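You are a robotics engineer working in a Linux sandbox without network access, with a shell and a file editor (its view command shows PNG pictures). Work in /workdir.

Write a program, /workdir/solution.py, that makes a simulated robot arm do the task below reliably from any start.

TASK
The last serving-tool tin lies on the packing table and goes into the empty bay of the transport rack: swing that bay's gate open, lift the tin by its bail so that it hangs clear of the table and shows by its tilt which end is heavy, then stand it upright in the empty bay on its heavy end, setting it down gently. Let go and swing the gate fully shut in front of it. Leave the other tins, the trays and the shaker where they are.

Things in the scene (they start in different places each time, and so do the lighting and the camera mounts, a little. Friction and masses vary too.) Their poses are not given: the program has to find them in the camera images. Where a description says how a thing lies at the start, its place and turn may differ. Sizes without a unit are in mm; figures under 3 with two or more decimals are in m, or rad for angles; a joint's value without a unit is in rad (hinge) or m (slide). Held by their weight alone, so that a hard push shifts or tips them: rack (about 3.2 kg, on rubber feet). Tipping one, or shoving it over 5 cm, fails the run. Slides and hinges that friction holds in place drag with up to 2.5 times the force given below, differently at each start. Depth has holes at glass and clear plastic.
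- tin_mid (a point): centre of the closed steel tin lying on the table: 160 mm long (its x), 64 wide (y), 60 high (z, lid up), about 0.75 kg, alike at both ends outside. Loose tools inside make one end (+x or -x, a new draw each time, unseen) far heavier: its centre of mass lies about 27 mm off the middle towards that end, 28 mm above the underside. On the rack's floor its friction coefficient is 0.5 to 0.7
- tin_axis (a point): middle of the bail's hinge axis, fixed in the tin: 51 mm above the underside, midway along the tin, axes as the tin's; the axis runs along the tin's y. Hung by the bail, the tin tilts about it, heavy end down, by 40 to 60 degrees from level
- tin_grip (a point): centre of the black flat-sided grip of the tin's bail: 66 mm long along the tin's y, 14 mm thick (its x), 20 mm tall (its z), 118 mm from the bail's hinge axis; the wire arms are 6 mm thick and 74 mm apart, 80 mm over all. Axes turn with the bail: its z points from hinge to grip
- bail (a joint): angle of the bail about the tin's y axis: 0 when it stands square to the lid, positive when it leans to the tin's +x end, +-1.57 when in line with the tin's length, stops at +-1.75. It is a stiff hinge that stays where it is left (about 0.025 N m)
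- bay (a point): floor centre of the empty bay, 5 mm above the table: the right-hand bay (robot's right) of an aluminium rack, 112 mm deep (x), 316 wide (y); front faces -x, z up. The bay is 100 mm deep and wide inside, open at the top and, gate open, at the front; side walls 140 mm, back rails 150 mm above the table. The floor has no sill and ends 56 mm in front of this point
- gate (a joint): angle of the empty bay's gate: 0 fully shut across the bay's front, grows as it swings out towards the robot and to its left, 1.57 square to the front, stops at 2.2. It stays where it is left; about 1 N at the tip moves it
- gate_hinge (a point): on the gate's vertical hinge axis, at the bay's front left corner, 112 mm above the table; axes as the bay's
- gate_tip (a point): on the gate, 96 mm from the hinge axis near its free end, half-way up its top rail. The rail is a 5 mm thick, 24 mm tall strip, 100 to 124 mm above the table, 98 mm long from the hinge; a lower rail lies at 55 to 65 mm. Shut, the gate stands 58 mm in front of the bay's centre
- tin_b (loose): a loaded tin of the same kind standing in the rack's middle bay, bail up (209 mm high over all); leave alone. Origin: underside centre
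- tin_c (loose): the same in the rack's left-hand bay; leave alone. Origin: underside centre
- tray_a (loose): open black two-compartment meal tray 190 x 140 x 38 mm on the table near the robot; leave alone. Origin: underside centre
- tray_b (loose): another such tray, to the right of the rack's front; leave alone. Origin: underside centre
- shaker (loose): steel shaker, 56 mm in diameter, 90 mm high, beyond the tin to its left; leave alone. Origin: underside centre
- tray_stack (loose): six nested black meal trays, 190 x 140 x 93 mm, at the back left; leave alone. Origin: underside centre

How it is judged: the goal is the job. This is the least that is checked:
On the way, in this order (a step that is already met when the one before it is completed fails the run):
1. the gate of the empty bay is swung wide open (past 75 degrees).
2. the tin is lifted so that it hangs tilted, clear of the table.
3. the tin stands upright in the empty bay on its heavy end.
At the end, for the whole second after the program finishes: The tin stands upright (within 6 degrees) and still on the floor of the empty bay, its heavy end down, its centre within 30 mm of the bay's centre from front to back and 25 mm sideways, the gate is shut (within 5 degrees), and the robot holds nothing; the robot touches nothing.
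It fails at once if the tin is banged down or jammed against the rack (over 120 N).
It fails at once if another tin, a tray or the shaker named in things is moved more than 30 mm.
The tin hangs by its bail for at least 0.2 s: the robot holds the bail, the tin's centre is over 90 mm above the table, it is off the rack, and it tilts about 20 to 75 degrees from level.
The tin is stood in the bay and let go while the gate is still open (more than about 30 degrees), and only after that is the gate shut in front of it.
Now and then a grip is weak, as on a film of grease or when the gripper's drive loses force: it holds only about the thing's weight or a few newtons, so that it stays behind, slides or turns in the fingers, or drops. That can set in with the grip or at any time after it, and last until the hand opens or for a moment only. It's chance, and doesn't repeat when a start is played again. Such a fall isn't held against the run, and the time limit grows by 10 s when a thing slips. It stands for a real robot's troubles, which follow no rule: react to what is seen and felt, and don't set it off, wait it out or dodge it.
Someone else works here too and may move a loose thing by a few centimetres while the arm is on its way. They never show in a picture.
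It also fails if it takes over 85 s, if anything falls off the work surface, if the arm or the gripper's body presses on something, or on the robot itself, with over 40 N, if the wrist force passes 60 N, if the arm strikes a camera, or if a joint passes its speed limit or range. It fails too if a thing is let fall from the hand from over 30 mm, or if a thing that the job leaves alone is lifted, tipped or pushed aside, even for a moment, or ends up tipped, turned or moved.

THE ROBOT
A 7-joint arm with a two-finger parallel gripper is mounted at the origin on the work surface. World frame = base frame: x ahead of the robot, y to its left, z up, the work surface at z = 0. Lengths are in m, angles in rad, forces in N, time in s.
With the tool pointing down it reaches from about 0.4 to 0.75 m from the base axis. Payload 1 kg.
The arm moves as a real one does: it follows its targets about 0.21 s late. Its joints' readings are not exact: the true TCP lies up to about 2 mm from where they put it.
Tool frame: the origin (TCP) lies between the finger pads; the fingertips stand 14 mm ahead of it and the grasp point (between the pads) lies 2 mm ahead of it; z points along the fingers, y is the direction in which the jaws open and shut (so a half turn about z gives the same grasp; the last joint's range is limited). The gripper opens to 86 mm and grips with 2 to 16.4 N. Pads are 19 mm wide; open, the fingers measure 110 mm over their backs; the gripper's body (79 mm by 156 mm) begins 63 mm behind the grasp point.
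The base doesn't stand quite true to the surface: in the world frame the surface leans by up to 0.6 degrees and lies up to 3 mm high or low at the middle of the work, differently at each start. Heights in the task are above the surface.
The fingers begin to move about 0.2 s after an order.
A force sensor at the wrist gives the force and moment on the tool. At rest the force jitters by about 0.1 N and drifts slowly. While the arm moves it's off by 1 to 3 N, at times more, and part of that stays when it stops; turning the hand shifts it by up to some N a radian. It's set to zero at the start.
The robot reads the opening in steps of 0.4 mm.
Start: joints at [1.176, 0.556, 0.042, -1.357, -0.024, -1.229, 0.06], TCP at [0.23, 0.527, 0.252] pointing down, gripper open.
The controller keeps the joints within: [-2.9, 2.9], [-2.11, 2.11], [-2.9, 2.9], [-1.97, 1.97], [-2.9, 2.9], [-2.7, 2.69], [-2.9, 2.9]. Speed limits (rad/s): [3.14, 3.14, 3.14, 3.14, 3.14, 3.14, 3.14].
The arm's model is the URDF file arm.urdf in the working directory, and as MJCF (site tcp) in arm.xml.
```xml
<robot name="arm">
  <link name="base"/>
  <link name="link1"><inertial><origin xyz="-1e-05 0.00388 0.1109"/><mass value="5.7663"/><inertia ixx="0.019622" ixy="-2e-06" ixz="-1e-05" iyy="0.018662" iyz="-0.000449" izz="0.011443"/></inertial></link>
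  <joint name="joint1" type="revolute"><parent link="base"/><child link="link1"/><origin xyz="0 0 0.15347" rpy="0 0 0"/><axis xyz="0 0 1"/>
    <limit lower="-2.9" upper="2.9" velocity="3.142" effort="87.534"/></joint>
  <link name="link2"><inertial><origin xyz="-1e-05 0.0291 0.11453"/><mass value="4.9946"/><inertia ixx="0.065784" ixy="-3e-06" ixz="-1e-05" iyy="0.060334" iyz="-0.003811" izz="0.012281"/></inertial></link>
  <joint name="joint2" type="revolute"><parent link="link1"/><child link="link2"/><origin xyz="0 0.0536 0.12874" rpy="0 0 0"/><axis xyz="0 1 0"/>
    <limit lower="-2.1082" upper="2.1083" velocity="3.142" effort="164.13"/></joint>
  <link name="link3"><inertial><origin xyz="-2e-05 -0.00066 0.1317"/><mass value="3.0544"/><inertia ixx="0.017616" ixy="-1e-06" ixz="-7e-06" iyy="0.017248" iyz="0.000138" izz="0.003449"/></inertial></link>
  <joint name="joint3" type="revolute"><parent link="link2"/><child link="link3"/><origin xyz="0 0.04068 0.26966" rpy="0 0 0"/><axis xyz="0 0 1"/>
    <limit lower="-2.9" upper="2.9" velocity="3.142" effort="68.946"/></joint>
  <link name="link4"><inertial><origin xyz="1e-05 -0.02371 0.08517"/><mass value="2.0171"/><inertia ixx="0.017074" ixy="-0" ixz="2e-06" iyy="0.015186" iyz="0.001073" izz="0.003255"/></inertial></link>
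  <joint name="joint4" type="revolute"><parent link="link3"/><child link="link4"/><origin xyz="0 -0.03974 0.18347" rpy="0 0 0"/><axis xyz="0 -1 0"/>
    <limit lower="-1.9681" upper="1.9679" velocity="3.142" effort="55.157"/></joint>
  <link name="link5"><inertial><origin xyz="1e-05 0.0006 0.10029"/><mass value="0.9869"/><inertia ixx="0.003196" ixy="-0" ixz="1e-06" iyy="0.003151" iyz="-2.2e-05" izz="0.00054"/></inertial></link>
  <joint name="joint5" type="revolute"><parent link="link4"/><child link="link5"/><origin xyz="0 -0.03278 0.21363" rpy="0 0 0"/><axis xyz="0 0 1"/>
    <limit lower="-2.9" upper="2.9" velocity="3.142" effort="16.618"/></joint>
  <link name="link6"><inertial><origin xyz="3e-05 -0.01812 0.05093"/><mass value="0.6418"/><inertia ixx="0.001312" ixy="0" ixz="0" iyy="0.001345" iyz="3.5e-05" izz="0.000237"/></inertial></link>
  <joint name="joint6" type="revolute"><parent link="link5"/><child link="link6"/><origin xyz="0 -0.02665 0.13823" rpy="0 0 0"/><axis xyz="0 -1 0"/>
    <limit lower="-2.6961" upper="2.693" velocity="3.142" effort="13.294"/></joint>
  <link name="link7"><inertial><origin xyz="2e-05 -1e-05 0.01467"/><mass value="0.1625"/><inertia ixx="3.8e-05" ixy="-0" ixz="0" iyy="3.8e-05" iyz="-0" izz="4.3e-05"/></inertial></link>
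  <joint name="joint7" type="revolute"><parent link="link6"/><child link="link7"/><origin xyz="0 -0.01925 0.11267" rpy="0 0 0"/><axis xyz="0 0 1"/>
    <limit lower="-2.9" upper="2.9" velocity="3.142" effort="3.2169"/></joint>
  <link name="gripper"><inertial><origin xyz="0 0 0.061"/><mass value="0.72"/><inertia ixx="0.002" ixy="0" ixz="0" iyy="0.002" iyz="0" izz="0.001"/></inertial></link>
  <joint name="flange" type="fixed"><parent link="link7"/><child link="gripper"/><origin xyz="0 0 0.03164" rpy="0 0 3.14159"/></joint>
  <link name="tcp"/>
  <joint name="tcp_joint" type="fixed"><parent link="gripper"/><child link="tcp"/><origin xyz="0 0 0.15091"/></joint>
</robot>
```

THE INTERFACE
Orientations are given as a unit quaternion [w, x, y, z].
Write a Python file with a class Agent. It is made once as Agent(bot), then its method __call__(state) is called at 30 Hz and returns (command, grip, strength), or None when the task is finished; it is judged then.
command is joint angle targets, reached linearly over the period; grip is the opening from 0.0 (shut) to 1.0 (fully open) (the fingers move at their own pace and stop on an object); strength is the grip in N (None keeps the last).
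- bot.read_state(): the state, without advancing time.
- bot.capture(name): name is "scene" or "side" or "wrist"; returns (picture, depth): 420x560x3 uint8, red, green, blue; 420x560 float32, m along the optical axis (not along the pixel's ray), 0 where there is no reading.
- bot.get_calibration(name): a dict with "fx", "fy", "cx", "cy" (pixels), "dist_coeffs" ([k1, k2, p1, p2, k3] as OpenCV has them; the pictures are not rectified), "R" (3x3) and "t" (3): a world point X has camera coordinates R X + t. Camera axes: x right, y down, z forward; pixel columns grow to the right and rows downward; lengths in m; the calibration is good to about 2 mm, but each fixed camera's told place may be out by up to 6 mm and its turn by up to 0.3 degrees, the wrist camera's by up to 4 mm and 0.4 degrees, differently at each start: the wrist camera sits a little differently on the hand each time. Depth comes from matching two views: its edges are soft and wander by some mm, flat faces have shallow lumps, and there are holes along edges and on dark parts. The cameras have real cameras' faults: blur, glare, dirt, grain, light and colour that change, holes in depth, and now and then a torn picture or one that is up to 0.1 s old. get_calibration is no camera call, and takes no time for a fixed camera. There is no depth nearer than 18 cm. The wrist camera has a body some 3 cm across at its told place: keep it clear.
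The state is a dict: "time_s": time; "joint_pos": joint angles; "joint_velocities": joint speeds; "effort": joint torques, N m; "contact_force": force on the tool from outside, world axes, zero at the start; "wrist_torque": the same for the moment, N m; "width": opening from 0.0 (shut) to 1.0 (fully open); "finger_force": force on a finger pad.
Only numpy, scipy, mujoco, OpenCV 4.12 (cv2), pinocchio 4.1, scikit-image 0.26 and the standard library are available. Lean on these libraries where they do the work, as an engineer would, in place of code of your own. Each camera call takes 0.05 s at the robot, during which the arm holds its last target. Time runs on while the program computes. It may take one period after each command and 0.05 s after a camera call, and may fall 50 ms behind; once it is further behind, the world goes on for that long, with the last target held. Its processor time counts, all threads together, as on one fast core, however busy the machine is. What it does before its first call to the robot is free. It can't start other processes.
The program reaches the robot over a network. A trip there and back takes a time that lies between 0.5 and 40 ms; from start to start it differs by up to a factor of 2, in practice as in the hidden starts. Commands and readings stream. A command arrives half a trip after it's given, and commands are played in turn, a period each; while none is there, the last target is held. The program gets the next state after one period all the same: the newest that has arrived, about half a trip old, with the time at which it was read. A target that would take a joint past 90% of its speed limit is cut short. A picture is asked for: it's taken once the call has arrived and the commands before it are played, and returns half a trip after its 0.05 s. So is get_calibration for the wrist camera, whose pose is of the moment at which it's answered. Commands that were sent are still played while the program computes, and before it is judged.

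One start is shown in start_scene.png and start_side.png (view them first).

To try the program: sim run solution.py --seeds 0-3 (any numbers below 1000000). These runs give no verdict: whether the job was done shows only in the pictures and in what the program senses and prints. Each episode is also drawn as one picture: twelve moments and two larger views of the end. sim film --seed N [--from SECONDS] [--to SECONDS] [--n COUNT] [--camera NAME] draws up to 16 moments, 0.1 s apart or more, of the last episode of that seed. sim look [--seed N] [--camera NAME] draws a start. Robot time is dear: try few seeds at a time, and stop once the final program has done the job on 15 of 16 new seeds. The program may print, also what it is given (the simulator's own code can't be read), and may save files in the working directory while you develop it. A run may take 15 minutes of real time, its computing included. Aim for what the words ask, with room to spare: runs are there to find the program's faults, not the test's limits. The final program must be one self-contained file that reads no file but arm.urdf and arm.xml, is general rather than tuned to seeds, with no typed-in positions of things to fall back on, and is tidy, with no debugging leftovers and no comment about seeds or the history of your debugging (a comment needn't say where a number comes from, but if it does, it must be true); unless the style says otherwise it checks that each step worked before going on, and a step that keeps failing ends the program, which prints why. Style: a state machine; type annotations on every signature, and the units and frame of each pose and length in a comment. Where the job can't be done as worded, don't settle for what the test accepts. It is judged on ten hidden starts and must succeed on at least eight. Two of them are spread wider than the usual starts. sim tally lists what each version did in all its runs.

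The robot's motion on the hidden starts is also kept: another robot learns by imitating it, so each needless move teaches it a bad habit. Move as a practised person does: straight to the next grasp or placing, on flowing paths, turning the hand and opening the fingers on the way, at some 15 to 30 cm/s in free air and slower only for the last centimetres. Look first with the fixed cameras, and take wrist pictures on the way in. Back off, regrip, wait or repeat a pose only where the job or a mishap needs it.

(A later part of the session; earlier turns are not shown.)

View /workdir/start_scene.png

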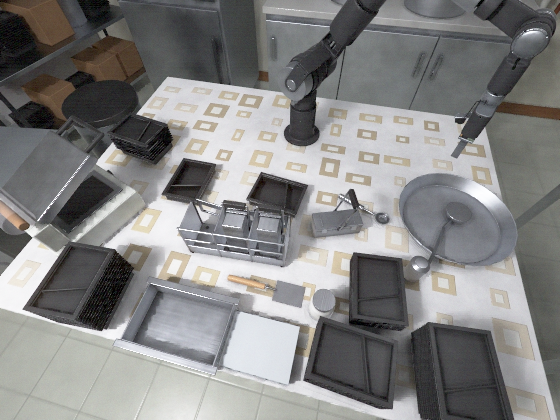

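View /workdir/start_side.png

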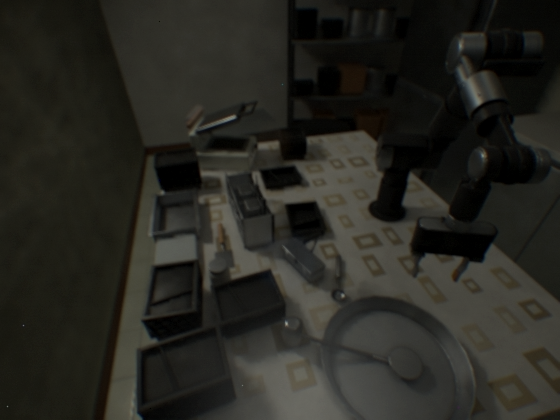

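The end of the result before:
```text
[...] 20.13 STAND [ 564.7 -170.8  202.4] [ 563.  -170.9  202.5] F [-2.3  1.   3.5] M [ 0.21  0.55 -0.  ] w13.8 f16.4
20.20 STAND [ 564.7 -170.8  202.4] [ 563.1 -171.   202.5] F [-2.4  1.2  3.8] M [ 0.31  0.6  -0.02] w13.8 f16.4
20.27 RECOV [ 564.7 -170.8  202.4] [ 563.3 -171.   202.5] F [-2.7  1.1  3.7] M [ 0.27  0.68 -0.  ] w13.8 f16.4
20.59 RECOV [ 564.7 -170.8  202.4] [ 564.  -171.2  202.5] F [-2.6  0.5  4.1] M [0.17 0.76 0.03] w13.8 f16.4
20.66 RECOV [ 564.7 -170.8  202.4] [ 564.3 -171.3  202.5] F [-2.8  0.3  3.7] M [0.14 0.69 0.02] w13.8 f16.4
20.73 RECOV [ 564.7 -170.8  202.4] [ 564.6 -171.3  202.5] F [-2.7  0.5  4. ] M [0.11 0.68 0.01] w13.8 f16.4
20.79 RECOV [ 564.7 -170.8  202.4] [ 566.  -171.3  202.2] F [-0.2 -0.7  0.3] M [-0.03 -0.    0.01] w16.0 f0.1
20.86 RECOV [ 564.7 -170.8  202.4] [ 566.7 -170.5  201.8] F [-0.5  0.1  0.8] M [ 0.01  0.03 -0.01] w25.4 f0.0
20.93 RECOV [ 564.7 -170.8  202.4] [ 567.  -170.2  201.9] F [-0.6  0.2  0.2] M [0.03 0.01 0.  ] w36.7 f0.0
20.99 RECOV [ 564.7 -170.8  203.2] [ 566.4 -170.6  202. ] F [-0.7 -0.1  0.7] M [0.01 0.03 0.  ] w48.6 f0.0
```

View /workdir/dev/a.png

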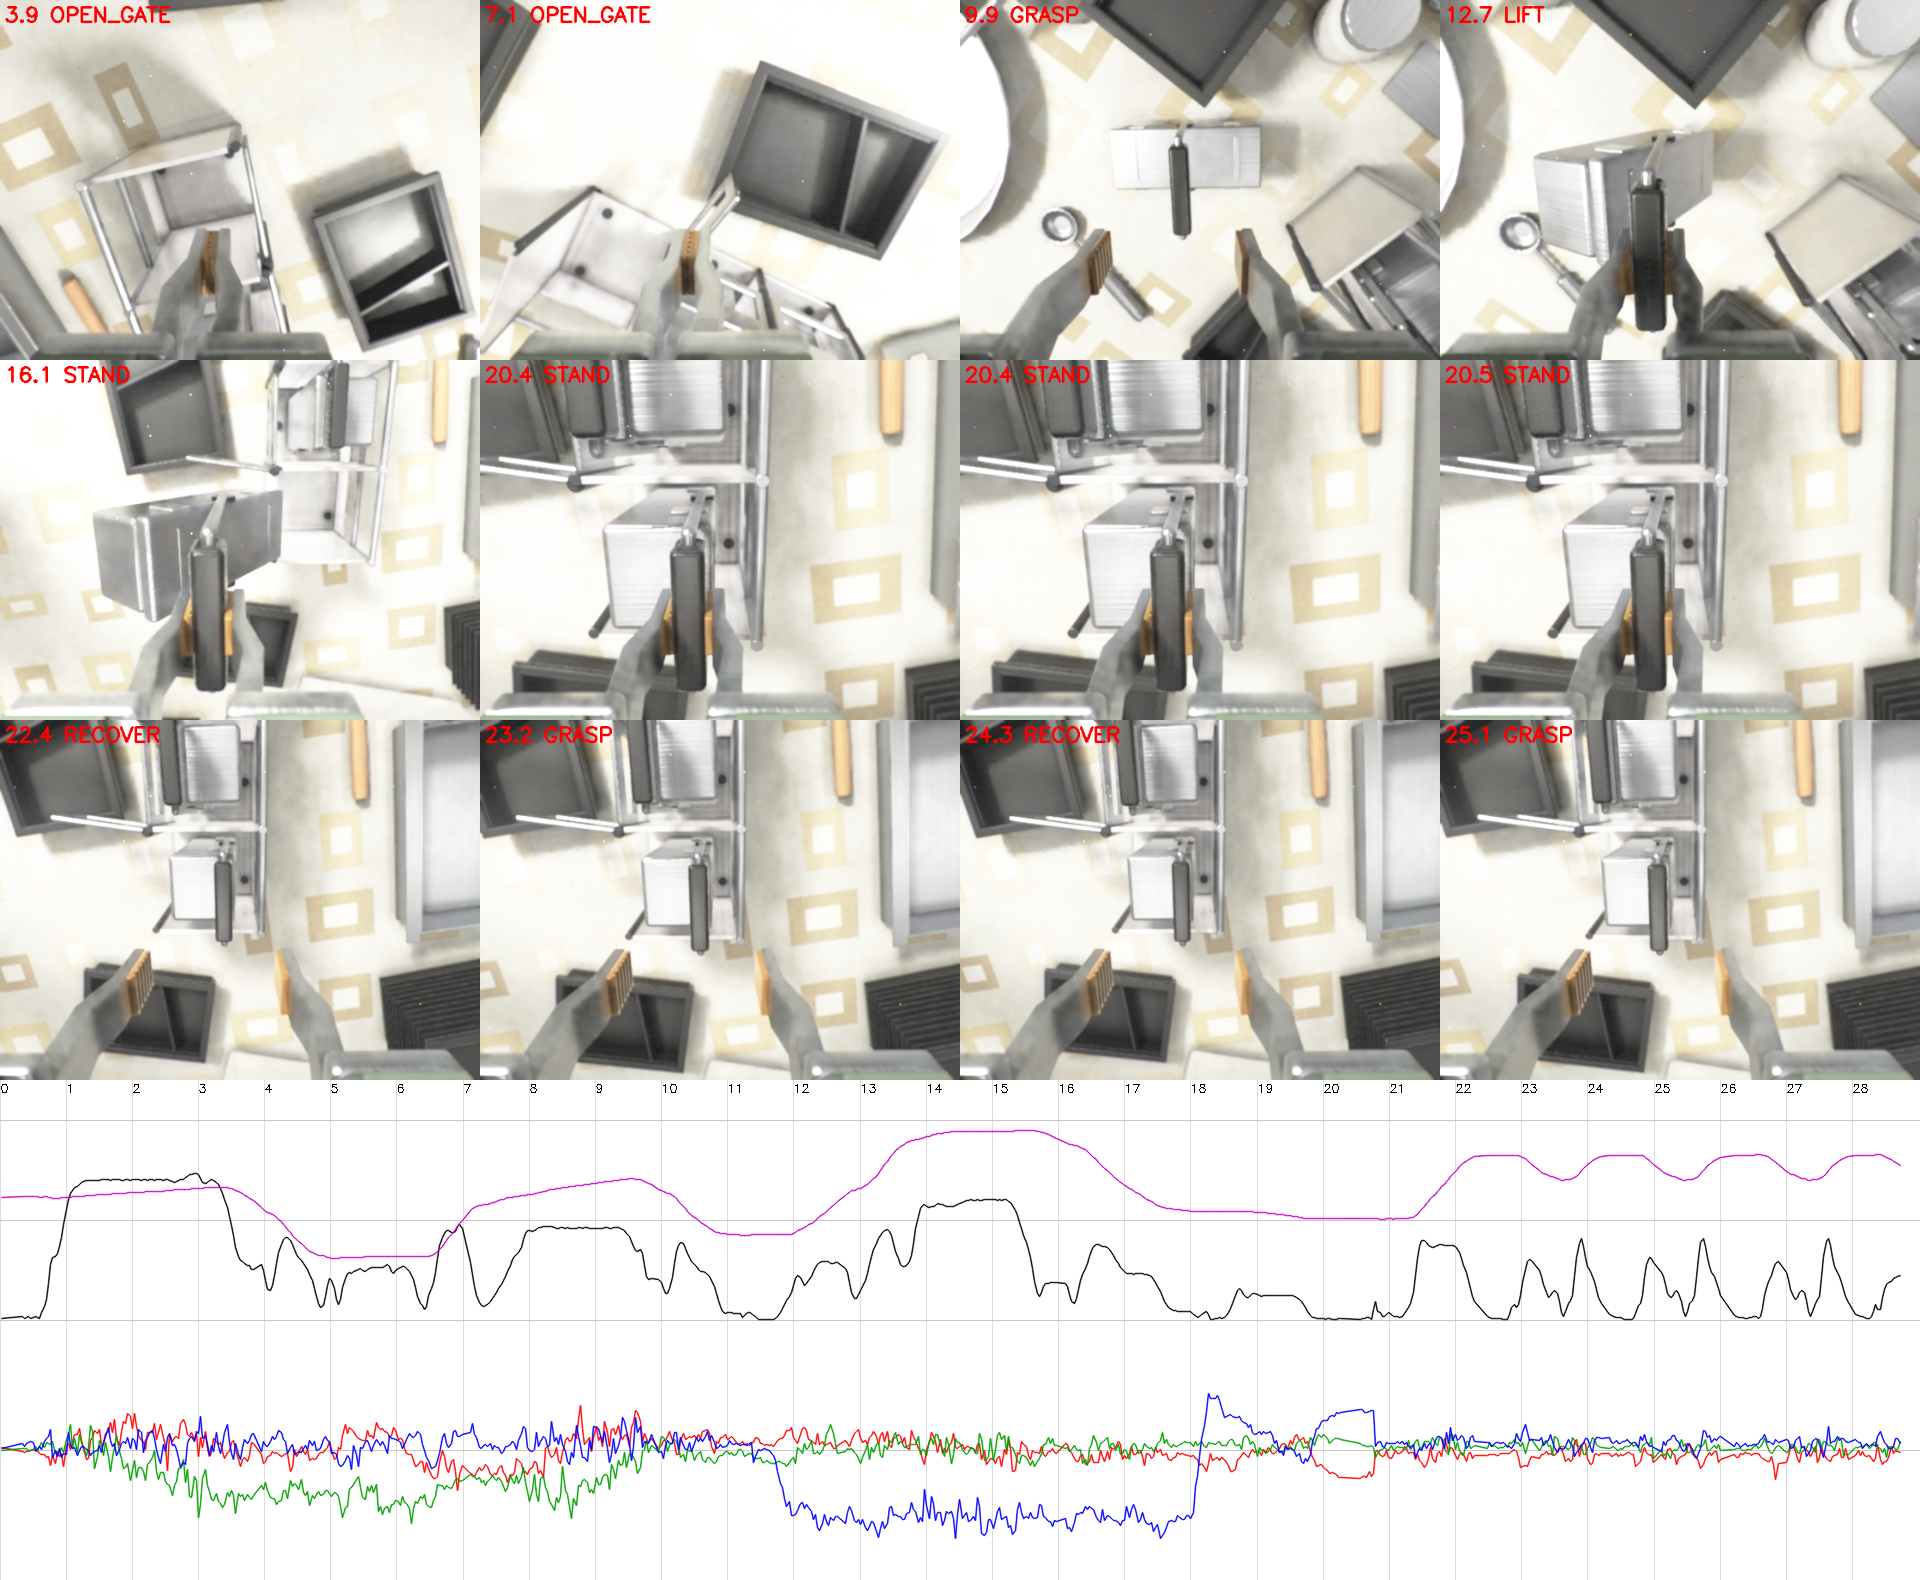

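```bash
cd /workdir; python - <<'E'
s=open('solution.py').read()
i=s.index("# ---------------------------------------------------------------------------- state machine")
head=s[:i]
head=head.replace('''    def advance(self) -> Array:''','''    def slowing(self) -> bool:
        """Whether every stroke has begun to slow down, so that the next can blend in."""
        return all(stroke.age >= stroke.cruise for stroke in self.strokes)

    def advance(self) -> Array:''')
head=head.replace('''    def add(self, path: Callable[[float], Array], speed: float, ramp: float) -> Stroke:''','''    def add(self, path: Callable[[float], Array], speed: float, ramp: float) -> None:''').replace('''        self.goal = path(1.0)
        return self.strokes[-1]
''','''        self.goal = path(1.0)

    def add_line(self, pose: Array, speed: float, ramp: float) -> None:
        start = self.goal
        self.add(lambda u: start + u * (pose - start), speed, ramp)
''')
head=head.replace('''    """The points above the trays' rims and within `radius` (m) of `centre` in x and y."""
    near = np.hypot(*(points[:, :2] - centre[:2]).T) < radius
    return thin(points[near & (points[:, 2] > 0.043)], 3000)''','''    """The points within `radius` (m) of `centre` in x and y."""
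    return thin(points[np.hypot(*(points[:, :2] - centre[:2]).T) < radius], 3000)''')
head=head.replace('''        near = around(points, tin.hinge, 0.16)
''','''        near = around(points[points[:, 2] > TRAY_HEIGHT], tin.hinge, 0.16)
''')
head=head.replace('''    count, labels = cv2.connectedComponents(
        cv2.dilate((Grid.heights(points) > 0).astype(np.uint8), np.ones((3, 3), np.uint8)))
    if count < 2:
        return None
    labels = labels[Grid.cells(points)]
    blob = points[labels == np.bincount(labels).argmax()]
''','''    high = points[points[:, 2] > TRAY_HEIGHT]
    if len(high) < 60:
        return None
    taken = cv2.dilate((Grid.heights(high) > 0).astype(np.uint8), np.ones((3, 3), np.uint8))
    labels = cv2.connectedComponents(taken)[1][Grid.cells(high)]
    blob = high[labels == np.bincount(labels).argmax()]
''').replace('''    if len(points) < 100:
        return None
    guesses = []''','''    guesses = []''')
head=head.replace('''TIN_WEIGHT = 7.4      # N
''','''TRAY_HEIGHT = 0.043   # just above the trays' rims
''')
head=head.replace('''MAX_TRIES = 4
''','''MAX_TILT = 0.6       # rad, of the hand when it follows a leaning bail
FOLDED = 1.05        # rad; a bail that leans further is raised before it is grasped
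MAX_TRIES = 4
''')
tail='''# ---------------------------------------------------------------------------- state machine

class State(Enum):
    SURVEY = auto()
    OPEN_GATE = auto()
    GRASP = auto()
    LIFT = auto()
    CARRY = auto()
    STAND = auto()
    RELEASE = auto()
    SHUT_GATE = auto()
    DONE = auto()
    # Only after a mishap:
    FIND_TIN = auto()
    RAISE_BAIL = auto()
    BACK_OUT = auto()


class Mishap(Exception):
    """A step did not work; the machine goes on in state `then`."""

    def __init__(self, reason: str, then: State) -> None:
        super().__init__(reason)
        self.then = then


class Agent:
    def __init__(self, bot: Any) -> None:
        self.bot, self.arm = bot, Arm()
        self.cameras = {name: Camera(bot.get_calibration(name), stride)
                        for name, stride in (("scene", 1), ("side", 1), ("wrist", 2))}
        self.sensed = bot.read_state()
        self.joints = np.array(self.sensed["joint_pos"])
        position, axes = self.arm.forward(self.joints)
        wrist = self.cameras["wrist"]
        self.mount = axes.T @ (wrist.origin - position), axes.T @ wrist.axes  # tool frame, m
        tilt = np.cross(-UP, axes[:, 2])
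        self.trajectory = Trajectory(hand_pose(position, np.arctan2(axes[1, 0], axes[0, 0]), tilt))
        self.opening = JAW_SPAN                       # m
        self.forces: deque[Array] = deque(maxlen=12)  # world, N
        self.holding = False
        self.rack: Rack | None = None
        self.gate = 0.0       # rad
        self.tin: Tin | None = None
        self.tin_table = 0.0  # world z of the table under the tin, m
        self.fixtures = np.zeros(Grid.SHAPE, np.float32)  # heights of all but tin and rack, m
        self.heavy_side: float | None = None  # heading of the heavy end less the hand's yaw, rad
        self.state = State.SURVEY
        self.machine = self.run()

    def __call__(self, state: dict[str, Any]) -> Command | None:
        self.sensed = state
        self.forces.append(np.asarray(state["contact_force"]))
        try:
            next(self.machine)
        except StopIteration:
            return None
        step = self.arm.inverse(self.trajectory.advance(), self.joints) - self.joints
        self.joints = self.joints + step / max(1.0, np.abs(step).max() / (JOINT_SPEED * PERIOD))
        return self.joints, self.opening / JAW_SPAN, FULL_GRIP

    def run(self) -> Steps:
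        handlers = {State.SURVEY: self.survey, State.OPEN_GATE: self.open_gate,
                    State.GRASP: self.grasp, State.LIFT: self.lift, State.CARRY: self.carry,
                    State.STAND: self.stand, State.RELEASE: self.release,
                    State.SHUT_GATE: self.shut_gate, State.FIND_TIN: self.find_tin,
                    State.RAISE_BAIL: self.raise_bail, State.BACK_OUT: self.back_out}
        failures: Counter[State] = Counter()
        while self.state is not State.DONE:
            try:
                self.state = yield from handlers[self.state]()
            except Mishap as mishap:
                failures[self.state] += 1
                print(f"{self.sensed['time_s']:.1f} s, {self.state.name}: {mishap}")
                if failures[self.state] >= MAX_TRIES:
                    print(f"Giving up: {self.state.name} failed {MAX_TRIES} times.")
                    return
                self.state = mishap.then
        print("The tin stands on its heavy end in the bay, and the gate is shut.")

    # ------------------------------------------------------------------------------ sensing

    def tcp(self) -> Array:
        """Measured TCP position, world, m."""
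        return self.arm.forward(self.sensed["joint_pos"])[0]

    def width(self) -> float:
        """Measured opening, m."""
        return self.sensed["width"] * JAW_SPAN

    def force(self, samples: int = 3) -> Array:
        """Mean of the latest forces on the tool, world, N."""
        return np.mean(list(self.forces)[-samples:], axis=0)

    def look(self, name: str) -> View:
        camera = self.cameras[name]
        for _ in range(3):
            before = self.bot.read_state()
            depth = self.bot.capture(name)[1]
            after = self.sensed = self.bot.read_state()
            # The picture dates from one camera call before the latest reading.
            share = min(0.05 / max(after["time_s"] - before["time_s"], 1e-3), 1.0)
            tcp, tool = self.arm.forward(share * np.asarray(before["joint_pos"])
                                         + (1 - share) * np.asarray(after["joint_pos"]))
            origin, axes = camera.origin, camera.axes
            if name == "wrist":
                origin, axes = tcp + tool @ self.mount[0], tool @ self.mount[1]
            view = level(camera.points(depth) @ axes.T + origin, tcp)
            if view is not None:
                return view
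        raise Mishap(f"the {name} camera does not show the table", self.state)

    def see_rack(self, view: View) -> Rack | None:
        rack = fit_rack(view.points, self.rack, (0.025, 0.006), 0.001)
        return rack and replace(rack, table=view.table([rack.x, rack.y]))

    def see_gate(self) -> Rack:
        """Measure the gate's angle in a wrist picture; returns the rack as seen there."""
        for _ in range(2):
            view = self.look("wrist")
            rack = self.see_rack(view)
            angle = rack and gate_angle(view.points, rack)
            if angle is not None:
                self.gate = angle
                return replace(rack, table=plausible_table(rack.table))
        raise Mishap("the wrist camera does not find the gate", self.state)

    def unexplained(self, points: Array, rack: Rack, margin: float) -> Array:
        """The points that belong neither to the rack nor to the other things first seen."""
        points = thin(points[points[:, 2] > self.fixtures[Grid.cells(points)] + 0.012], 4000)
        local = rack.to_bay(points)
        on_gate = (local - [*GATE_HINGE, 0]) @ turn(2, -self.gate)
        return points[(box_distance(local, np.r_[RACK_BOXES, STORED_TINS]) > margin)
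                      & (box_distance(on_gate, GATE_BOX) > margin)]

    def see_resting_tin(self) -> None:
        """Refine the pose of the tin, which may have been moved since it was last seen."""
        view = self.look("wrist")
        points = around(self.unexplained(view.points, self.rack, 0.006), self.tin.hinge, 0.19)
        tin = fit_tin(points, self.tin, FREE, (0.025,), 0.003)
        tin = fit_tin(points, aim_bail(points, tin), FREE, (0.010, 0.005), 0.001)
        body, bail = support(points, tin, 0.003)
        if bail < 25 or body + bail < 0.8 * (tin.distance(points) < 0.015).sum():
            tin = find_fallen_tin(points)
        if tin is None:
            raise Mishap("the tin is not where it was", State.FIND_TIN)
        self.tin, self.tin_table = tin, plausible_table(view.table(tin.hinge))

    def see_held_tin(self) -> tuple[View, Tin]:
        for _ in range(3):
            view = self.look("wrist")
            hinge = view.tcp - (view.table(view.tcp) + BAIL_LENGTH) * UP
            tin = find_hanging_tin(view.points, hinge, self.trajectory.pose[3] + np.pi / 2)
            if tin is not None:
                return view, tin
        if self.width() < 0.007:
            raise Mishap("the bail slipped out of the fingers", State.FIND_TIN)
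        raise Mishap("the hanging tin is not to be seen", self.state)

    def stands_in_bay(self, tin: Tin, rack: Rack) -> bool:
        """Whether the tin is on end in the bay with its bail up, as only the heavy end allows."""
        x, y, z = rack.to_bay(tin.centre())
        upright = abs(tin.axes(tin.pitch)[2, 0]) > np.cos(np.radians(4))
        return upright and abs(x) < 0.024 and abs(y) < 0.022 and z < 0.092

    # ------------------------------------------------------------------------------- moving

    def tick(self) -> Steps:
        """One period, watching for a lost bail and for a knock."""
        yield
        if self.holding and self.width() < 0.007:
            self.halt()
            raise Mishap("the bail slipped out of the fingers", State.FIND_TIN)
        if np.linalg.norm(self.force(2)) > KNOCK:
            push = self.force(2) / np.linalg.norm(self.force(2))
            self.halt()
            self.trajectory.add_line(self.trajectory.goal + np.r_[0.012 * push, 0, 0, 0], SLOW, 0.1)
            for _ in range(15):
                yield
            after = {State.STAND: State.BACK_OUT, State.GRASP: State.FIND_TIN,
                     State.RAISE_BAIL: State.FIND_TIN, State.RELEASE: State.FIND_TIN}
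            raise Mishap("the hand ran into something", after.get(self.state, self.state))

    def halt(self) -> None:
        """Drop all strokes and stay where the hand really is."""
        self.trajectory = Trajectory(np.r_[self.tcp(), self.trajectory.pose[3:]])

    def until(self, done: Callable[[], bool], limit: float = 20.0) -> Steps:
        """Let the strokes run until `done`, for at most `limit` s; returns whether it was."""
        for _ in range(round(limit / PERIOD)):
            if done():
                return True
            yield from self.tick()
        return done()

    def wait(self, time: float) -> Steps:
        """Let the strokes run for `time` s."""
        yield from self.until(lambda: False, time)

    def arrive(self, within: float) -> Steps:
        """Let the strokes run until the hand is `within` (m) of their end."""
        yield from self.until(
            lambda: np.linalg.norm(self.tcp() - self.trajectory.goal[:3]) < within, 1.2)

    def follow(self, path: Callable[[float], Array], speed: float, ramp: float = 0.4) -> Steps:
        """Move along a path; returns as it starts to slow down, so the next stroke blends in."""
        self.trajectory.add(path, speed, ramp)
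        yield from self.until(self.trajectory.slowing)

    def go(self, pose: Array, speed: float, ramp: float = 0.4) -> Steps:
        """The same for a straight line to a hand pose."""
        self.trajectory.add_line(pose, speed, ramp)
        yield from self.until(self.trajectory.slowing)

    def raised(self, z: float) -> Array:
        """The hand pose last aimed for, brought up to world height `z` (m)."""
        goal = self.trajectory.goal
        return np.r_[goal[:2], max(goal[2], z), goal[3:]]

    def rise(self, z: float) -> Steps:
        if self.trajectory.goal[2] < z - 0.005:
            yield from self.go(self.raised(z), BRISK)

    def feel(self, legs: list[tuple[Array, float]], touched: Callable[[], bool]) -> Steps:
        """Move to each (hand pose, speed), stopping on touch; returns whether there was one."""
        for pose, speed in legs:
            self.trajectory.add_line(pose, speed, 0.25)
            yield from self.until(lambda: touched() or self.trajectory.slowing())
            if touched():
                break
        if (yield from self.until(touched, 0.5)):
            self.halt()
            return True
        return False

    @staticmethod
    def reachable_yaws(yaw: float, position: Array, period: float) -> list[float]:
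        """Of yaw plus any number of periods, those the last joint allows at a world position."""
        bearing = np.arctan2(position[1], position[0])
        yaws = sorted((wrap(yaw) + k * period for k in range(-2, 3)),
                      key=lambda y: abs(y - bearing))
        return [y for y in yaws if abs(y - bearing) < LAST_JOINT_RANGE] or yaws[:1]

    def over_grip(self, lean: float, tilt: float, back: float) -> Array:
        """Hand pose `back` (m) short of the grip, for a bail lean and a hand tilt (rad)."""
        along = self.tin.axes(tilt)[:, 2]
        position = self.tin.grip(lean) + self.tin_table * UP + back * along
        # Of the two ways round, take the one that needs less turning, now and with the tin.
        finals = np.array(self.reachable_yaws(self.rack.yaw + np.pi / 2,
                                              self.rack.to_world(0, 0, 0), np.pi))
        yaw = min(self.reachable_yaws(self.tin.yaw + np.pi / 2, self.tin.hinge, np.pi),
                  key=lambda y: abs(y - self.trajectory.goal[3]) + 0.9 * np.abs(y - finals).max())
        return hand_pose(position, yaw, Rotation.align_vectors([along], [UP])[0].as_rotvec())

    def head_for_tin(self) -> None:
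        """Open the fingers and set off for a point above the bail."""
        lean = self.tin.lean
        pose = self.over_grip(lean, 0.0 if abs(lean) > MAX_TILT else lean, 0.115)
        pose[2] = max(pose[2], TRAVEL_HEIGHT)
        self.opening = 0.060
        self.trajectory.add_line(pose, FAST, 0.6)

    def pinch(self, tilt: float, depth: float) -> Steps:
        """Come down along `tilt` (rad) to `depth` (m) past the grip's centre, and close on it."""
        yield from self.go(self.over_grip(self.tin.lean, tilt, 0.035), MEDIUM, 0.25)
        yield from self.go(self.over_grip(self.tin.lean, tilt, -depth), GENTLE, 0.25)
        yield from self.arrive(0.008)
        self.opening = 0.0
        yield from self.tick()

    def confirm_pinch(self) -> Steps:
        yield from self.until(lambda: self.width() < 0.028 and self.sensed["finger_force"] > 1, 0.9)
        yield from self.wait(0.07)
        if not 0.010 < self.width() < 0.028:
            raise Mishap(f"the fingers shut to {1000 * self.width():.0f} mm, not on the grip",
                         State.FIND_TIN)
        self.holding = True

    def let_go(self, opening: float) -> Steps:
        self.holding, self.opening = False, opening
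        yield from self.until(lambda: self.width() > min(opening - 0.003, 0.025), 0.8)

    def reach_gate(self, beside: Callable[[float, float, float], Array]) -> Steps:
        """Lower the shut fingers next to the gate, looking at it on the way down.

        `beside` gives the hand pose for a gate angle (rad), a gap to the rail and a height (m).
        """
        self.opening = 0.0
        yield from self.go(beside(self.gate, 0.013, 0.188), GENTLE, 0.5)
        self.rack = self.see_gate()
        yield from self.go(beside(self.gate, 0.013, 0.160), MEDIUM, 0.25)
        yield from self.go(beside(self.gate, 0.013, GATE_WORK_HEIGHT), MEDIUM, 0.25)
        yield from self.wait(0.07)

    # ------------------------------------------------------------------------------- states

    def survey(self) -> Steps:
        """Find the rack, its gate and the tin with the fixed cameras."""
        scene, side = self.look("scene").points, self.look("side").points
        self.rack = find_rack(scene)
        if self.rack is None:
            raise Mishap("the rack is not to be seen", State.SURVEY)
        self.gate = max(gate_angle(scene, self.rack) or 0.0, 0.0)
        points = np.r_[scene, side]
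        x, y, z = self.rack.to_bay(points).T
        by_rack = (np.abs(x) < 0.075) & (np.abs(y - BAY_PITCH) < 0.175)
        by_gate = (np.hypot(x - GATE_HINGE[0], y - GATE_HINGE[1]) < 0.12) & (z > TRAY_HEIGHT)
        points = points[~by_rack & ~by_gate & (z < 0.23)]
        self.tin = find_lying_tin(points)
        if self.tin is None:
            raise Mishap("the tin is not to be seen", State.SURVEY)
        heights = Grid.heights(points[self.tin.distance(points) > 0.025])
        self.fixtures = cv2.dilate(cv2.medianBlur(heights, 3), np.ones((3, 3), np.uint8))
        yield from self.tick()
        return State.OPEN_GATE

    def open_gate(self) -> Steps:
        """Put the shut fingers down behind the gate and sweep it open."""
        def behind(angle: float, gap: float, height: float) -> Array:
            position = self.rack.by_gate(angle, 0.074, -(GATE_HALF + FINGER_HALF + gap), height)
            # Turning with the gate keeps the hand's body and camera off the stored tins.
            limit = np.arctan2(position[1], position[0]) - LAST_JOINT_RANGE
            return hand_pose(position, max(self.rack.yaw - 1.80 - 0.50 * angle, limit))

        self.opening = 0.0
        yield from self.rise(TRAVEL_HEIGHT - 0.025)
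        yield from self.go(behind(self.gate, 0.013, TRAVEL_HEIGHT), FAST, 0.6)
        yield from self.reach_gate(behind)
        start = self.gate
        yield from self.follow(lambda u: behind(start + u * (GATE_OPEN - start), 0.0,
                                                GATE_WORK_HEIGHT), GENTLE, 0.3)
        yield from self.wait(0.13)
        yield from self.go(behind(GATE_OPEN, 0.006, TRAVEL_HEIGHT - 0.02), BRISK, 0.3)
        self.head_for_tin()
        yield from self.until(lambda: self.tcp()[2] > 0.20, 0.5)
        self.see_gate()
        if self.gate < 1.48:
            self.halt()
            raise Mishap(f"the gate is open only {np.degrees(self.gate):.0f} degrees",
                         State.OPEN_GATE)
        return State.GRASP

    def grasp(self) -> Steps:
        """Take the bail's grip across its flat sides, looking at it on the way down."""
        yield from self.until(self.trajectory.slowing)
        folded = abs(self.tin.lean) > FOLDED
        tilt = 0.0 if folded else np.clip(self.tin.lean, -MAX_TILT, MAX_TILT)
        yield from self.go(self.over_grip(self.tin.lean, tilt, 0.13 if folded else 0.06), GENTLE, 0.5)
        self.see_resting_tin()
        if abs(self.tin.lean) > FOLDED:
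            return State.RAISE_BAIL
        yield from self.pinch(np.clip(self.tin.lean, -MAX_TILT, MAX_TILT), 0.003)
        if abs(self.tin.pitch) < 0.5:  # on end, the tin is too near for depth
            points = around(self.look("wrist").points, self.tin.hinge, 0.15)
            tin = fit_tin(points[points[:, 2] > TRAY_HEIGHT], self.tin, [0, 1, 3], (0.02,), 0.002)
            if abs((tin.hinge - self.tin.hinge) @ self.tin.axes(0.0)[:, 1]) > 0.012:
                raise Mishap("the tin was moved as the hand came down", State.FIND_TIN)
        yield from self.confirm_pinch()
        return State.LIFT

    def lift(self) -> Steps:
        """Bring the bail upright, lift the tin, and read from its tilt which end is heavy."""
        tin, start = self.tin, self.trajectory.goal
        # A tin on end has to swing back about its bottom edge as it rises.
        back = -0.06 * np.r_[tin.axes(tin.pitch)[:2, 2], 0]

        def upright(u: float) -> Array:
            shift = tin.grip((1 - u) * tin.lean) - tin.grip(tin.lean) + u * (back + 0.006 * UP)
            return hand_pose(start[:3] + shift, start[3], (1 - u) * start[4:])

        clear = tin.hinge[2] + 0.19  # TCP height at which the tin is sure to hang
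        if start[2] < clear:
            yield from self.follow(upright, GENTLE, 0.3)
        self.trajectory.add_line(self.raised(CARRY_HEIGHT - 0.015), MEDIUM, 0.4)
        yield from self.until(lambda: self.tcp()[2] > clear, 2.0)
        _, tin = self.see_held_tin()
        if not 0.4 < tin.pitch < 1.3:
            raise Mishap(f"the tin hangs at {np.degrees(tin.pitch):.0f} degrees", State.LIFT)
        self.heavy_side = wrap(tin.yaw - start[3])
        yield from self.until(self.trajectory.slowing)
        return State.CARRY

    def carry(self) -> Steps:
        """Carry the tin past the rack's front and over the gate, heavy end towards the bay."""
        yield from self.rise(CARRY_HEIGHT - 0.015)
        rack, start = self.rack, self.trajectory.goal
        end = rack.to_world(CARRY_LANE + 0.015, 0.0, CARRY_HEIGHT)
        yaw = self.reachable_yaws(rack.yaw - self.heavy_side, end, 2 * np.pi)[0]
        x, y, _ = rack.to_bay(start[:3])
        if x > CARRY_LANE and y > 0.3:
            corner = rack.to_world(CARRY_LANE, 0.29, CARRY_HEIGHT)
            first, second = np.linalg.norm(corner - start[:3]), np.linalg.norm(end - corner)
            part = start[3] + (yaw - start[3]) * first / (first + second)
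            yield from self.go(hand_pose(corner, part), 0.24, 0.6)
        yield from self.go(hand_pose(end, yaw), 0.24, 0.6)
        yield from self.wait(0.2)
        yield from self.go(hand_pose(rack.to_world(-0.095, 0, CARRY_HEIGHT - 0.04), yaw), SLOW)
        return State.STAND

    def stand(self) -> Steps:
        """Touch the heavy end's edge down in the bay, and swing the tin upright about it."""
        view, tin = self.see_held_tin()
        rack = self.see_rack(view)
        if rack is None:
            raise Mishap("the wrist camera does not find the rack", State.STAND)
        self.rack = replace(rack, table=plausible_table(rack.table))
        askew = wrap(rack.yaw - tin.yaw)
        yaw = self.trajectory.goal[3] + askew
        # World vectors once the tin is in line with the bay: edge to hinge, and hinge to TCP.
        edge_to_hinge = [-HALF_LENGTH, 0, HINGE_HEIGHT]
        strut = turn(2, askew) @ tin.axes(tin.pitch) @ edge_to_hinge
        bail = turn(2, askew) @ (view.tcp - tin.hinge - view.table(tin.hinge) * UP)
        touch = rack.to_world(-0.030, 0, FLOOR_HEIGHT) + strut + bail
        # Landing on a forward slope starts the tin turning the right way.
        glide = UP - 0.5 * turn(2, rack.yaw)[:, 0]
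        hanging = self.force(12)[2]
        legs = [(hand_pose(touch + above * glide, yaw), speed)
                for above, speed in ((0.05, MEDIUM), (0.006, GENTLE), (-0.018, CREEP))]
        if not (yield from self.feel(legs, lambda: self.force(2)[2] > hanging + 3.5)):
            raise Mishap("the tin does not meet the bay's floor", State.BACK_OUT)
        start = self.trajectory.goal
        print("touch", (start[:3] - touch).round(4), hanging, askew, tin.pitch, bail.round(4))
        if start[2] > touch[2] + 0.02:
            raise Mishap("the tin catches on the rack", State.BACK_OUT)

        def swing(u: float) -> Array:
            pitch = tin.pitch + u * (np.pi / 2 - tin.pitch)
            return start + np.r_[turn(2, rack.yaw) @ turn(1, pitch) @ edge_to_hinge - strut, 0, 0, 0]

        yield from self.follow(swing, SLOW, 0.4)
        yield from self.arrive(0.003)
        lower = self.trajectory.goal - np.r_[0.008 * UP, 0, 0, 0]
        if not (yield from self.feel([(lower, CREEP)], lambda: self.force()[2] > hanging + 5.5)):
            raise Mishap("the floor does not take the tin's weight", State.BACK_OUT)
        return State.RELEASE

    def release(self) -> Steps:
        """Let go, rise off the bail, and check that the tin stands in the bay."""
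        yield from self.let_go(0.036)
        yield from self.go(self.raised(TRAVEL_HEIGHT + 0.015), MEDIUM, 0.3)
        hinge = self.rack.to_world(0.021, 0, FLOOR_HEIGHT + HALF_LENGTH) - self.rack.table * UP
        yield from self.until(lambda: self.tcp()[2] > 0.235, 0.5)
        view = self.look("wrist")
        rack = self.see_rack(view) or self.rack
        points = around(self.unexplained(view.points, rack, 0.005), hinge, 0.07)
        tin = fit_tin(points, Tin(np.r_[hinge, rack.yaw, 0, np.pi / 2, 0]), BODY, (0.02, 0.005), 0.001)
        print("stood", np.degrees(tin.values[3:6]).round(1), rack.to_bay(tin.centre()).round(4), support(points, tin, 0.003), len(points))
        if support(points, tin, 0.003)[0] < 150 or not self.stands_in_bay(tin, rack):
            raise Mishap("the tin does not seem to stand in the bay", State.FIND_TIN)
        return State.SHUT_GATE

    def shut_gate(self) -> Steps:
        """Put the shut fingers down outside the gate and sweep it against its stop."""
        def outside(angle: float, gap: float, height: float) -> Array:
            position = self.rack.by_gate(angle, 0.084, GATE_HALF + FINGER_HALF + gap, height)
            # At this yaw the hand's body and camera pass between the bails in the rack.
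            return hand_pose(position, self.rack.yaw - 0.44)

        self.opening = 0.0
        yield from self.rise(0.23)
        yield from self.go(outside(self.gate, 0.013, TRAVEL_HEIGHT - 0.01), BRISK, 0.5)
        yield from self.reach_gate(outside)
        start, nearly = self.gate, min(self.gate, 0.07)
        yield from self.follow(lambda u: outside(start + u * (nearly - start), 0.0,
                                                 GATE_WORK_HEIGHT), GENTLE, 0.3)
        inward = turn(2, self.rack.yaw)[:, 0]
        dragging = self.force(8) @ inward
        ok = yield from self.feel([(outside(-0.07, 0.0, GATE_WORK_HEIGHT), CREEP)],
                             lambda: self.force(2) @ inward < dragging - 4)
        print("stop", ok, self.rack.to_bay(self.tcp()).round(4))
        yield from self.go(outside(0.0, 0.025, 0.225), MEDIUM, 0.3)
        yield from self.arrive(0.015)
        self.see_gate()
        print("gate", np.degrees(self.gate))
        if self.gate > 0.055:
            raise Mishap(f"the gate is still open {np.degrees(self.gate):.0f} degrees",
                         State.SHUT_GATE)
        return State.DONE

    def find_tin(self) -> Steps:
        """Open the hand, draw back and look where the tin has come to rest."""
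        yield from self.let_go(0.060)
        yield from self.rise(0.29)
        yield from self.arrive(0.005)
        yield from self.wait(0.2)
        view = self.look("wrist")
        rack = self.see_rack(view) or self.rack
        tin = find_fallen_tin(self.unexplained(view.points, rack, 0.007))
        if tin is None:
            points = self.unexplained(self.look("scene").points, self.rack, 0.015)
            points = points[(points[:, 2] > TRAY_HEIGHT) & (points[:, 2] < 0.19)]
            points = around(points, self.tcp(), 0.35)
            if len(points) > 30:
                spot = np.r_[np.median(points[:, :2], axis=0), CARRY_HEIGHT]
                yield from self.rise(0.33)
                yield from self.go(hand_pose(spot, self.trajectory.goal[3]), BRISK)
            raise Mishap("the wrist camera does not find the tin", State.FIND_TIN)
        print("found", tin.values.round(3))
        if abs(wrap(2 * tin.values[4])) > 2.0:
            raise Mishap("the tin lies on its side, where its bail cannot be taken", State.FIND_TIN)
        self.tin, self.tin_table = tin, plausible_table(view.table(tin.hinge))
        if self.heavy_side is not None and self.stands_in_bay(tin, rack):
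            return State.SHUT_GATE
        self.head_for_tin()
        return State.GRASP

    def raise_bail(self) -> Steps:
        """Pinch a folded bail across its narrow sides and swing it half-way up."""
        lean, square = self.tin.lean, np.copysign(np.pi / 2, self.tin.lean)
        goal = np.copysign(FOLDED - 0.25, lean)
        self.opening = 0.035
        yield from self.pinch(lean - square, 0.0)
        yield from self.confirm_pinch()
        yield from self.follow(lambda u: self.over_grip(lean + u * (goal - lean),
                                                        lean + u * (goal - lean) - square, 0.0), GENTLE)
        yield from self.arrive(0.003)
        yield from self.let_go(0.045)
        yield from self.go(self.over_grip(goal, goal - square, 0.05), MEDIUM)
        self.tin = self.tin.with_value(6, goal)
        self.head_for_tin()
        return State.GRASP

    def back_out(self) -> Steps:
        """Take the tin back up out of the bay, the way it went in."""
        goal = self.trajectory.goal
        x, y, z = self.rack.to_bay(goal[:3])
        yield from self.go(hand_pose(self.rack.to_world(min(x, -0.05), y, max(z, 0.225) + 0.01),
                                     goal[3]), SLOW)
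        return State.CARRY
'''
head=head.replace('''TURN_SPEED = 1.7     # rad/s
''','''TURN_SPEED = 1.9     # rad/s
KNOCK = 22.0         # N
''').replace('''FAST, MEDIUM, SLOW, CREEP = 0.28, 0.15, 0.07, 0.015''','''FAST, BRISK, MEDIUM, GENTLE, SLOW, CREEP = 0.28, 0.20, 0.15, 0.10, 0.07, 0.015''')
head=head.replace('''LAST_JOINT_RANGE = 2.75       # rad, short of its limit
''','''LAST_JOINT_RANGE = 2.75       # rad, short of its limit
JOINT_SPEED = 2.6             # rad/s, short of the limit
''').replace('''# half the rail's thickness
''','''# half the rail's thickness
GATE_BOX = np.array([[0, -0.05, 0.09, 0.004, 0.05, 0.035]])  # shut; x, y from the hinge
''').replace('''class Grid:''','''def plausible_table(z: float) -> float:
    """Bound a measured table height (world, m), which a late picture can falsify."""
    return float(np.clip(z, -0.008, 0.008))


class Grid:''')
open('solution.py','w').write(head+tail)
E
dev/go.sh 0-3
```

```text
seed 0: ran (26.86 s, 0.24 s of it while the program computed)
  peaks (forces smoothed over 0.04 s; joint_speed as a share of its limit): {'wrist_N': 7.81, 'joint_speed': 0.62}
  printed:
    run 10
      [0.0] SURVEY gate 0.015 [ 0.5412 -0.1635 -0.1477  0.    ] [ 0.528  0.262  0.051  2.258  0.     0.    -0.079]
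      [0.4] OPEN_GATE gate 0.015 [ 0.5412 -0.1635 -0.1477  0.    ] [ 0.528  0.262  0.051  2.258  0.     0.    -0.079]
      [6.8] GRASP gate 1.564 [ 0.5436 -0.1652 -0.1485  0.0028] [ 0.528  0.262  0.051  2.258  0.     0.    -0.079]
      [10.7] LIFT gate 1.564 [ 0.5436 -0.1652 -0.1485  0.0028] [ 5.28e-01  2.59e-01  5.10e-02  2.25e+00  0.00e+00 -1.00e-03 -1.10e-01]
      [12.2] CARRY gate 1.564 [ 0.5436 -0.1652 -0.1485  0.0028] [ 5.28e-01  2.59e-01  5.10e-02  2.25e+00  0.00e+00 -1.00e-03 -1.10e-01]
      [14.9] STAND gate 1.564 [ 0.5469 -0.166  -0.1447  0.0012] [ 5.28e-01  2.59e-01  5.10e-02  2.25e+00  0.00e+00 -1.00e-03 -1.10e-01]
    touch [-0.0002 -0.0004  0.0007] -6.751954314961718 0.0018424487748163187 0.9170871924643219 [-0.002  -0.0012  0.1142]
      [18.2] RELEASE gate 1.564 [ 0.5469 -0.166  -0.1447  0.0012] [ 5.28e-01  2.59e-01  5.10e-02  2.25e+00  0.00e+00 -1.00e-03 -1.10e-01]
    stood [-6.9 -0.  90. ] [ 0.0005 -0.0001  0.0848] (1073, 22) 1089
      [19.2] SHUT_GATE gate 1.564 [ 0.5469 -0.166  -0.1447  0.0012] [ 5.28e-01  2.59e-01  5.10e-02  2.25e+00  0.00e+00 -1.00e-03 -1.10e-01]
    stop False [-0.0648 -0.0327  0.1253]
    gate 1.5201181105500352
    The tin stands on its heavy end in the bay, and the gate is shut.
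      [25.4] DONE gate 0.027 [ 0.5389 -0.1634 -0.1727  0.0014] [ 5.28e-01  2.59e-01  5.10e-02  2.25e+00  0.00e+00 -1.00e-03 -1.10e-01]
seed 1: ran (26.06 s, 0.25 s of it while the program computed)
  peaks (forces smoothed over 0.04 s; joint_speed as a share of its limit): {'wrist_N': 8.57, 'joint_speed': 0.37}
  printed:
    run 8
      [0.0] SURVEY gate 0.018 [ 0.6218 -0.1497  0.133   0.    ] [ 0.531  0.203  0.051  0.161  0.     0.    -0.119]
      [0.3] OPEN_GATE gate 0.018 [ 0.6218 -0.1497  0.133   0.    ] [ 0.531  0.203  0.051  0.161  0.     0.    -0.119]
      [6.8] GRASP gate 1.628 [ 6.245e-01 -1.506e-01  1.235e-01 -4.000e-04] [ 0.531  0.203  0.051  0.161  0.     0.    -0.119]
      [10.1] LIFT gate 1.628 [ 6.245e-01 -1.506e-01  1.235e-01 -4.000e-04] [ 0.537  0.208  0.051  0.119 -0.001  0.    -0.154]
      [11.6] CARRY gate 1.628 [ 6.245e-01 -1.506e-01  1.235e-01 -4.000e-04] [ 0.537  0.208  0.051  0.119 -0.001  0.    -0.154]
      [14.3] STAND gate 1.628 [ 0.6244 -0.1494  0.1308 -0.0011] [ 0.537  0.208  0.051  0.119 -0.001  0.    -0.154]
    touch [-0.0008 -0.0001  0.0001] -6.865489354395499 0.006989468670835386 0.8963157658252079 [-0.0039 -0.0007  0.1153]
      [17.6] RELEASE gate 1.628 [ 0.6244 -0.1494  0.1308 -0.0011] [ 0.537  0.208  0.051  0.119 -0.001  0.    -0.154]
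    stood [ 7.4 -0.4 90.6] [-0.      0.0036  0.0841] (1281, 64) 1352
      [18.6] SHUT_GATE gate 1.628 [ 0.6244 -0.1494  0.1308 -0.0011] [ 0.537  0.208  0.051  0.119 -0.001  0.    -0.154]
    stop False [-0.0648 -0.0334  0.1219]
    gate 2.810925864897092
    The tin stands on its heavy end in the bay, and the gate is shut.
      [24.6] DONE gate 0.049 [ 0.6099 -0.1518  0.0836 -0.0022] [ 0.537  0.208  0.051  0.119 -0.001  0.    -0.154]
seed 2: ran (25.75 s, 0.12 s of it while the program computed)
  peaks (forces smoothed over 0.04 s; joint_speed as a share of its limit): {'wrist_N': 10.11, 'joint_speed': 0.33}
  printed:
    run 11
      [0.0] SURVEY gate 0.048 [ 0.6062 -0.1719 -0.1263  0.    ] [ 0.493  0.186  0.051  2.854  0.     0.    -0.219]
      [0.3] OPEN_GATE gate 0.048 [ 0.6062 -0.1719 -0.1263  0.    ] [ 0.493  0.186  0.051  2.854  0.     0.    -0.219]
      [7.0] GRASP gate 1.642 [ 0.6035 -0.1776 -0.1298 -0.0039] [ 0.493  0.186  0.051  2.854  0.     0.    -0.219]
      [10.1] LIFT gate 1.642 [ 0.6035 -0.1776 -0.1298 -0.0039] [ 4.920e-01  1.800e-01  5.100e-02  2.871e+00  3.000e-03  1.000e-03
     -1.880e-01]
      [11.7] CARRY gate 1.642 [ 0.6035 -0.1776 -0.1298 -0.0039] [ 4.920e-01  1.800e-01  5.100e-02  2.871e+00  3.000e-03  1.000e-03
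     -1.880e-01]
      [14.1] STAND gate 1.642 [ 0.6021 -0.1777 -0.1398 -0.0051] [ 4.920e-01  1.800e-01  5.100e-02  2.871e+00  3.000e-03  1.000e-03
     -1.880e-01]
    touch [ 0.0005 -0.001   0.0013] -6.696284249291993 -0.014643946055897139 1.0653862702385732 [-0.0005 -0.001   0.1144]
      [17.3] RELEASE gate 1.642 [ 0.6021 -0.1777 -0.1398 -0.0051] [ 4.920e-01  1.800e-01  5.100e-02  2.871e+00  3.000e-03  1.000e-03
     -1.880e-01]
    stood [-9.6 -0.2 90. ] [-0.0006 -0.0006  0.0849] (1212, 139) 1354
      [18.3] SHUT_GATE gate 1.642 [ 0.6021 -0.1777 -0.1398 -0.0051] [ 4.920e-01  1.800e-01  5.100e-02  2.871e+00  3.000e-03  1.000e-03
     -1.880e-01]
    stop False [-0.0648 -0.033   0.1185]
    gate -1.0159029959681352
    The tin stands on its heavy end in the bay, and the gate is shut.
      [24.4] DONE gate -0.018 [ 0.5978 -0.1772 -0.1473 -0.0053] [ 4.920e-01  1.800e-01  5.100e-02  2.871e+00  3.000e-03  1.000e-03
     -1.880e-01]
seed 3: ran (25.57 s, 0.16 s of it while the program computed)
  peaks (forces smoothed over 0.04 s; joint_speed as a share of its limit): {'wrist_N': 8.18, 'joint_speed': 0.36}
  printed:
    run 9
      [0.0] SURVEY gate 0.363 [ 0.6375 -0.1575  0.025   0.    ] [0.508 0.204 0.051 2.894 0.    0.    0.242]
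      [0.3] OPEN_GATE gate 0.363 [ 0.6375 -0.1575  0.025   0.    ] [0.508 0.204 0.051 2.894 0.    0.    0.242]
      [6.6] GRASP gate 1.606 [ 0.6372 -0.1638  0.0195 -0.0022] [0.508 0.204 0.051 2.894 0.    0.    0.242]
      [9.9] LIFT gate 1.606 [ 0.6372 -0.1638  0.0195 -0.0022] [ 5.060e-01  2.000e-01  5.100e-02  2.879e+00 -0.000e+00 -2.000e-03
      2.660e-01]
      [11.5] CARRY gate 1.606 [ 0.6372 -0.1638  0.0195 -0.0022] [ 5.060e-01  2.000e-01  5.100e-02  2.879e+00 -0.000e+00 -2.000e-03
      2.660e-01]
      [14.0] STAND gate 1.606 [ 0.6379 -0.1631  0.0207  0.001 ] [ 5.060e-01  2.000e-01  5.100e-02  2.879e+00 -0.000e+00 -2.000e-03
      2.660e-01]
    touch [ 0.002   0.0008 -0.0009] -7.1449107817687185 -0.005333899394867281 0.993009607137252 [-0.0008  0.0004  0.114 ]
      [17.3] RELEASE gate 1.606 [ 0.6379 -0.1631  0.0207  0.001 ] [ 5.060e-01  2.000e-01  5.100e-02  2.879e+00 -0.000e+00 -2.000e-03
      2.660e-01]
    stood [-0.3 -0.3 90.3] [0.0011 0.0002 0.0838] (1290, 11) 1308
      [18.3] SHUT_GATE gate 1.606 [ 0.6379 -0.1631  0.0207  0.001 ] [ 5.060e-01  2.000e-01  5.100e-02  2.879e+00 -0.000e+00 -2.000e-03
      2.660e-01]
    stop True [-0.0684 -0.0329  0.1182]
    gate -1.857631345032737
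    The tin stands on its heavy end in the bay, and the gate is shut.
      [24.1] DONE gate -0.032 [ 0.6312 -0.158   0.0127 -0.0056] [ 5.060e-01  2.000e-01  5.100e-02  2.879e+00 -0.000e+00 -2.000e-03
      2.660e-01]
seed 0 drawn, picture: /workdir/pics/film_12_0.png
seed 1 drawn, picture: /workdir/pics/film_12_1.png
seed 2 drawn, picture: /workdir/pics/film_12_2.png
seed 3 drawn, picture: /workdir/pics/film_12_3.png
4 run
```

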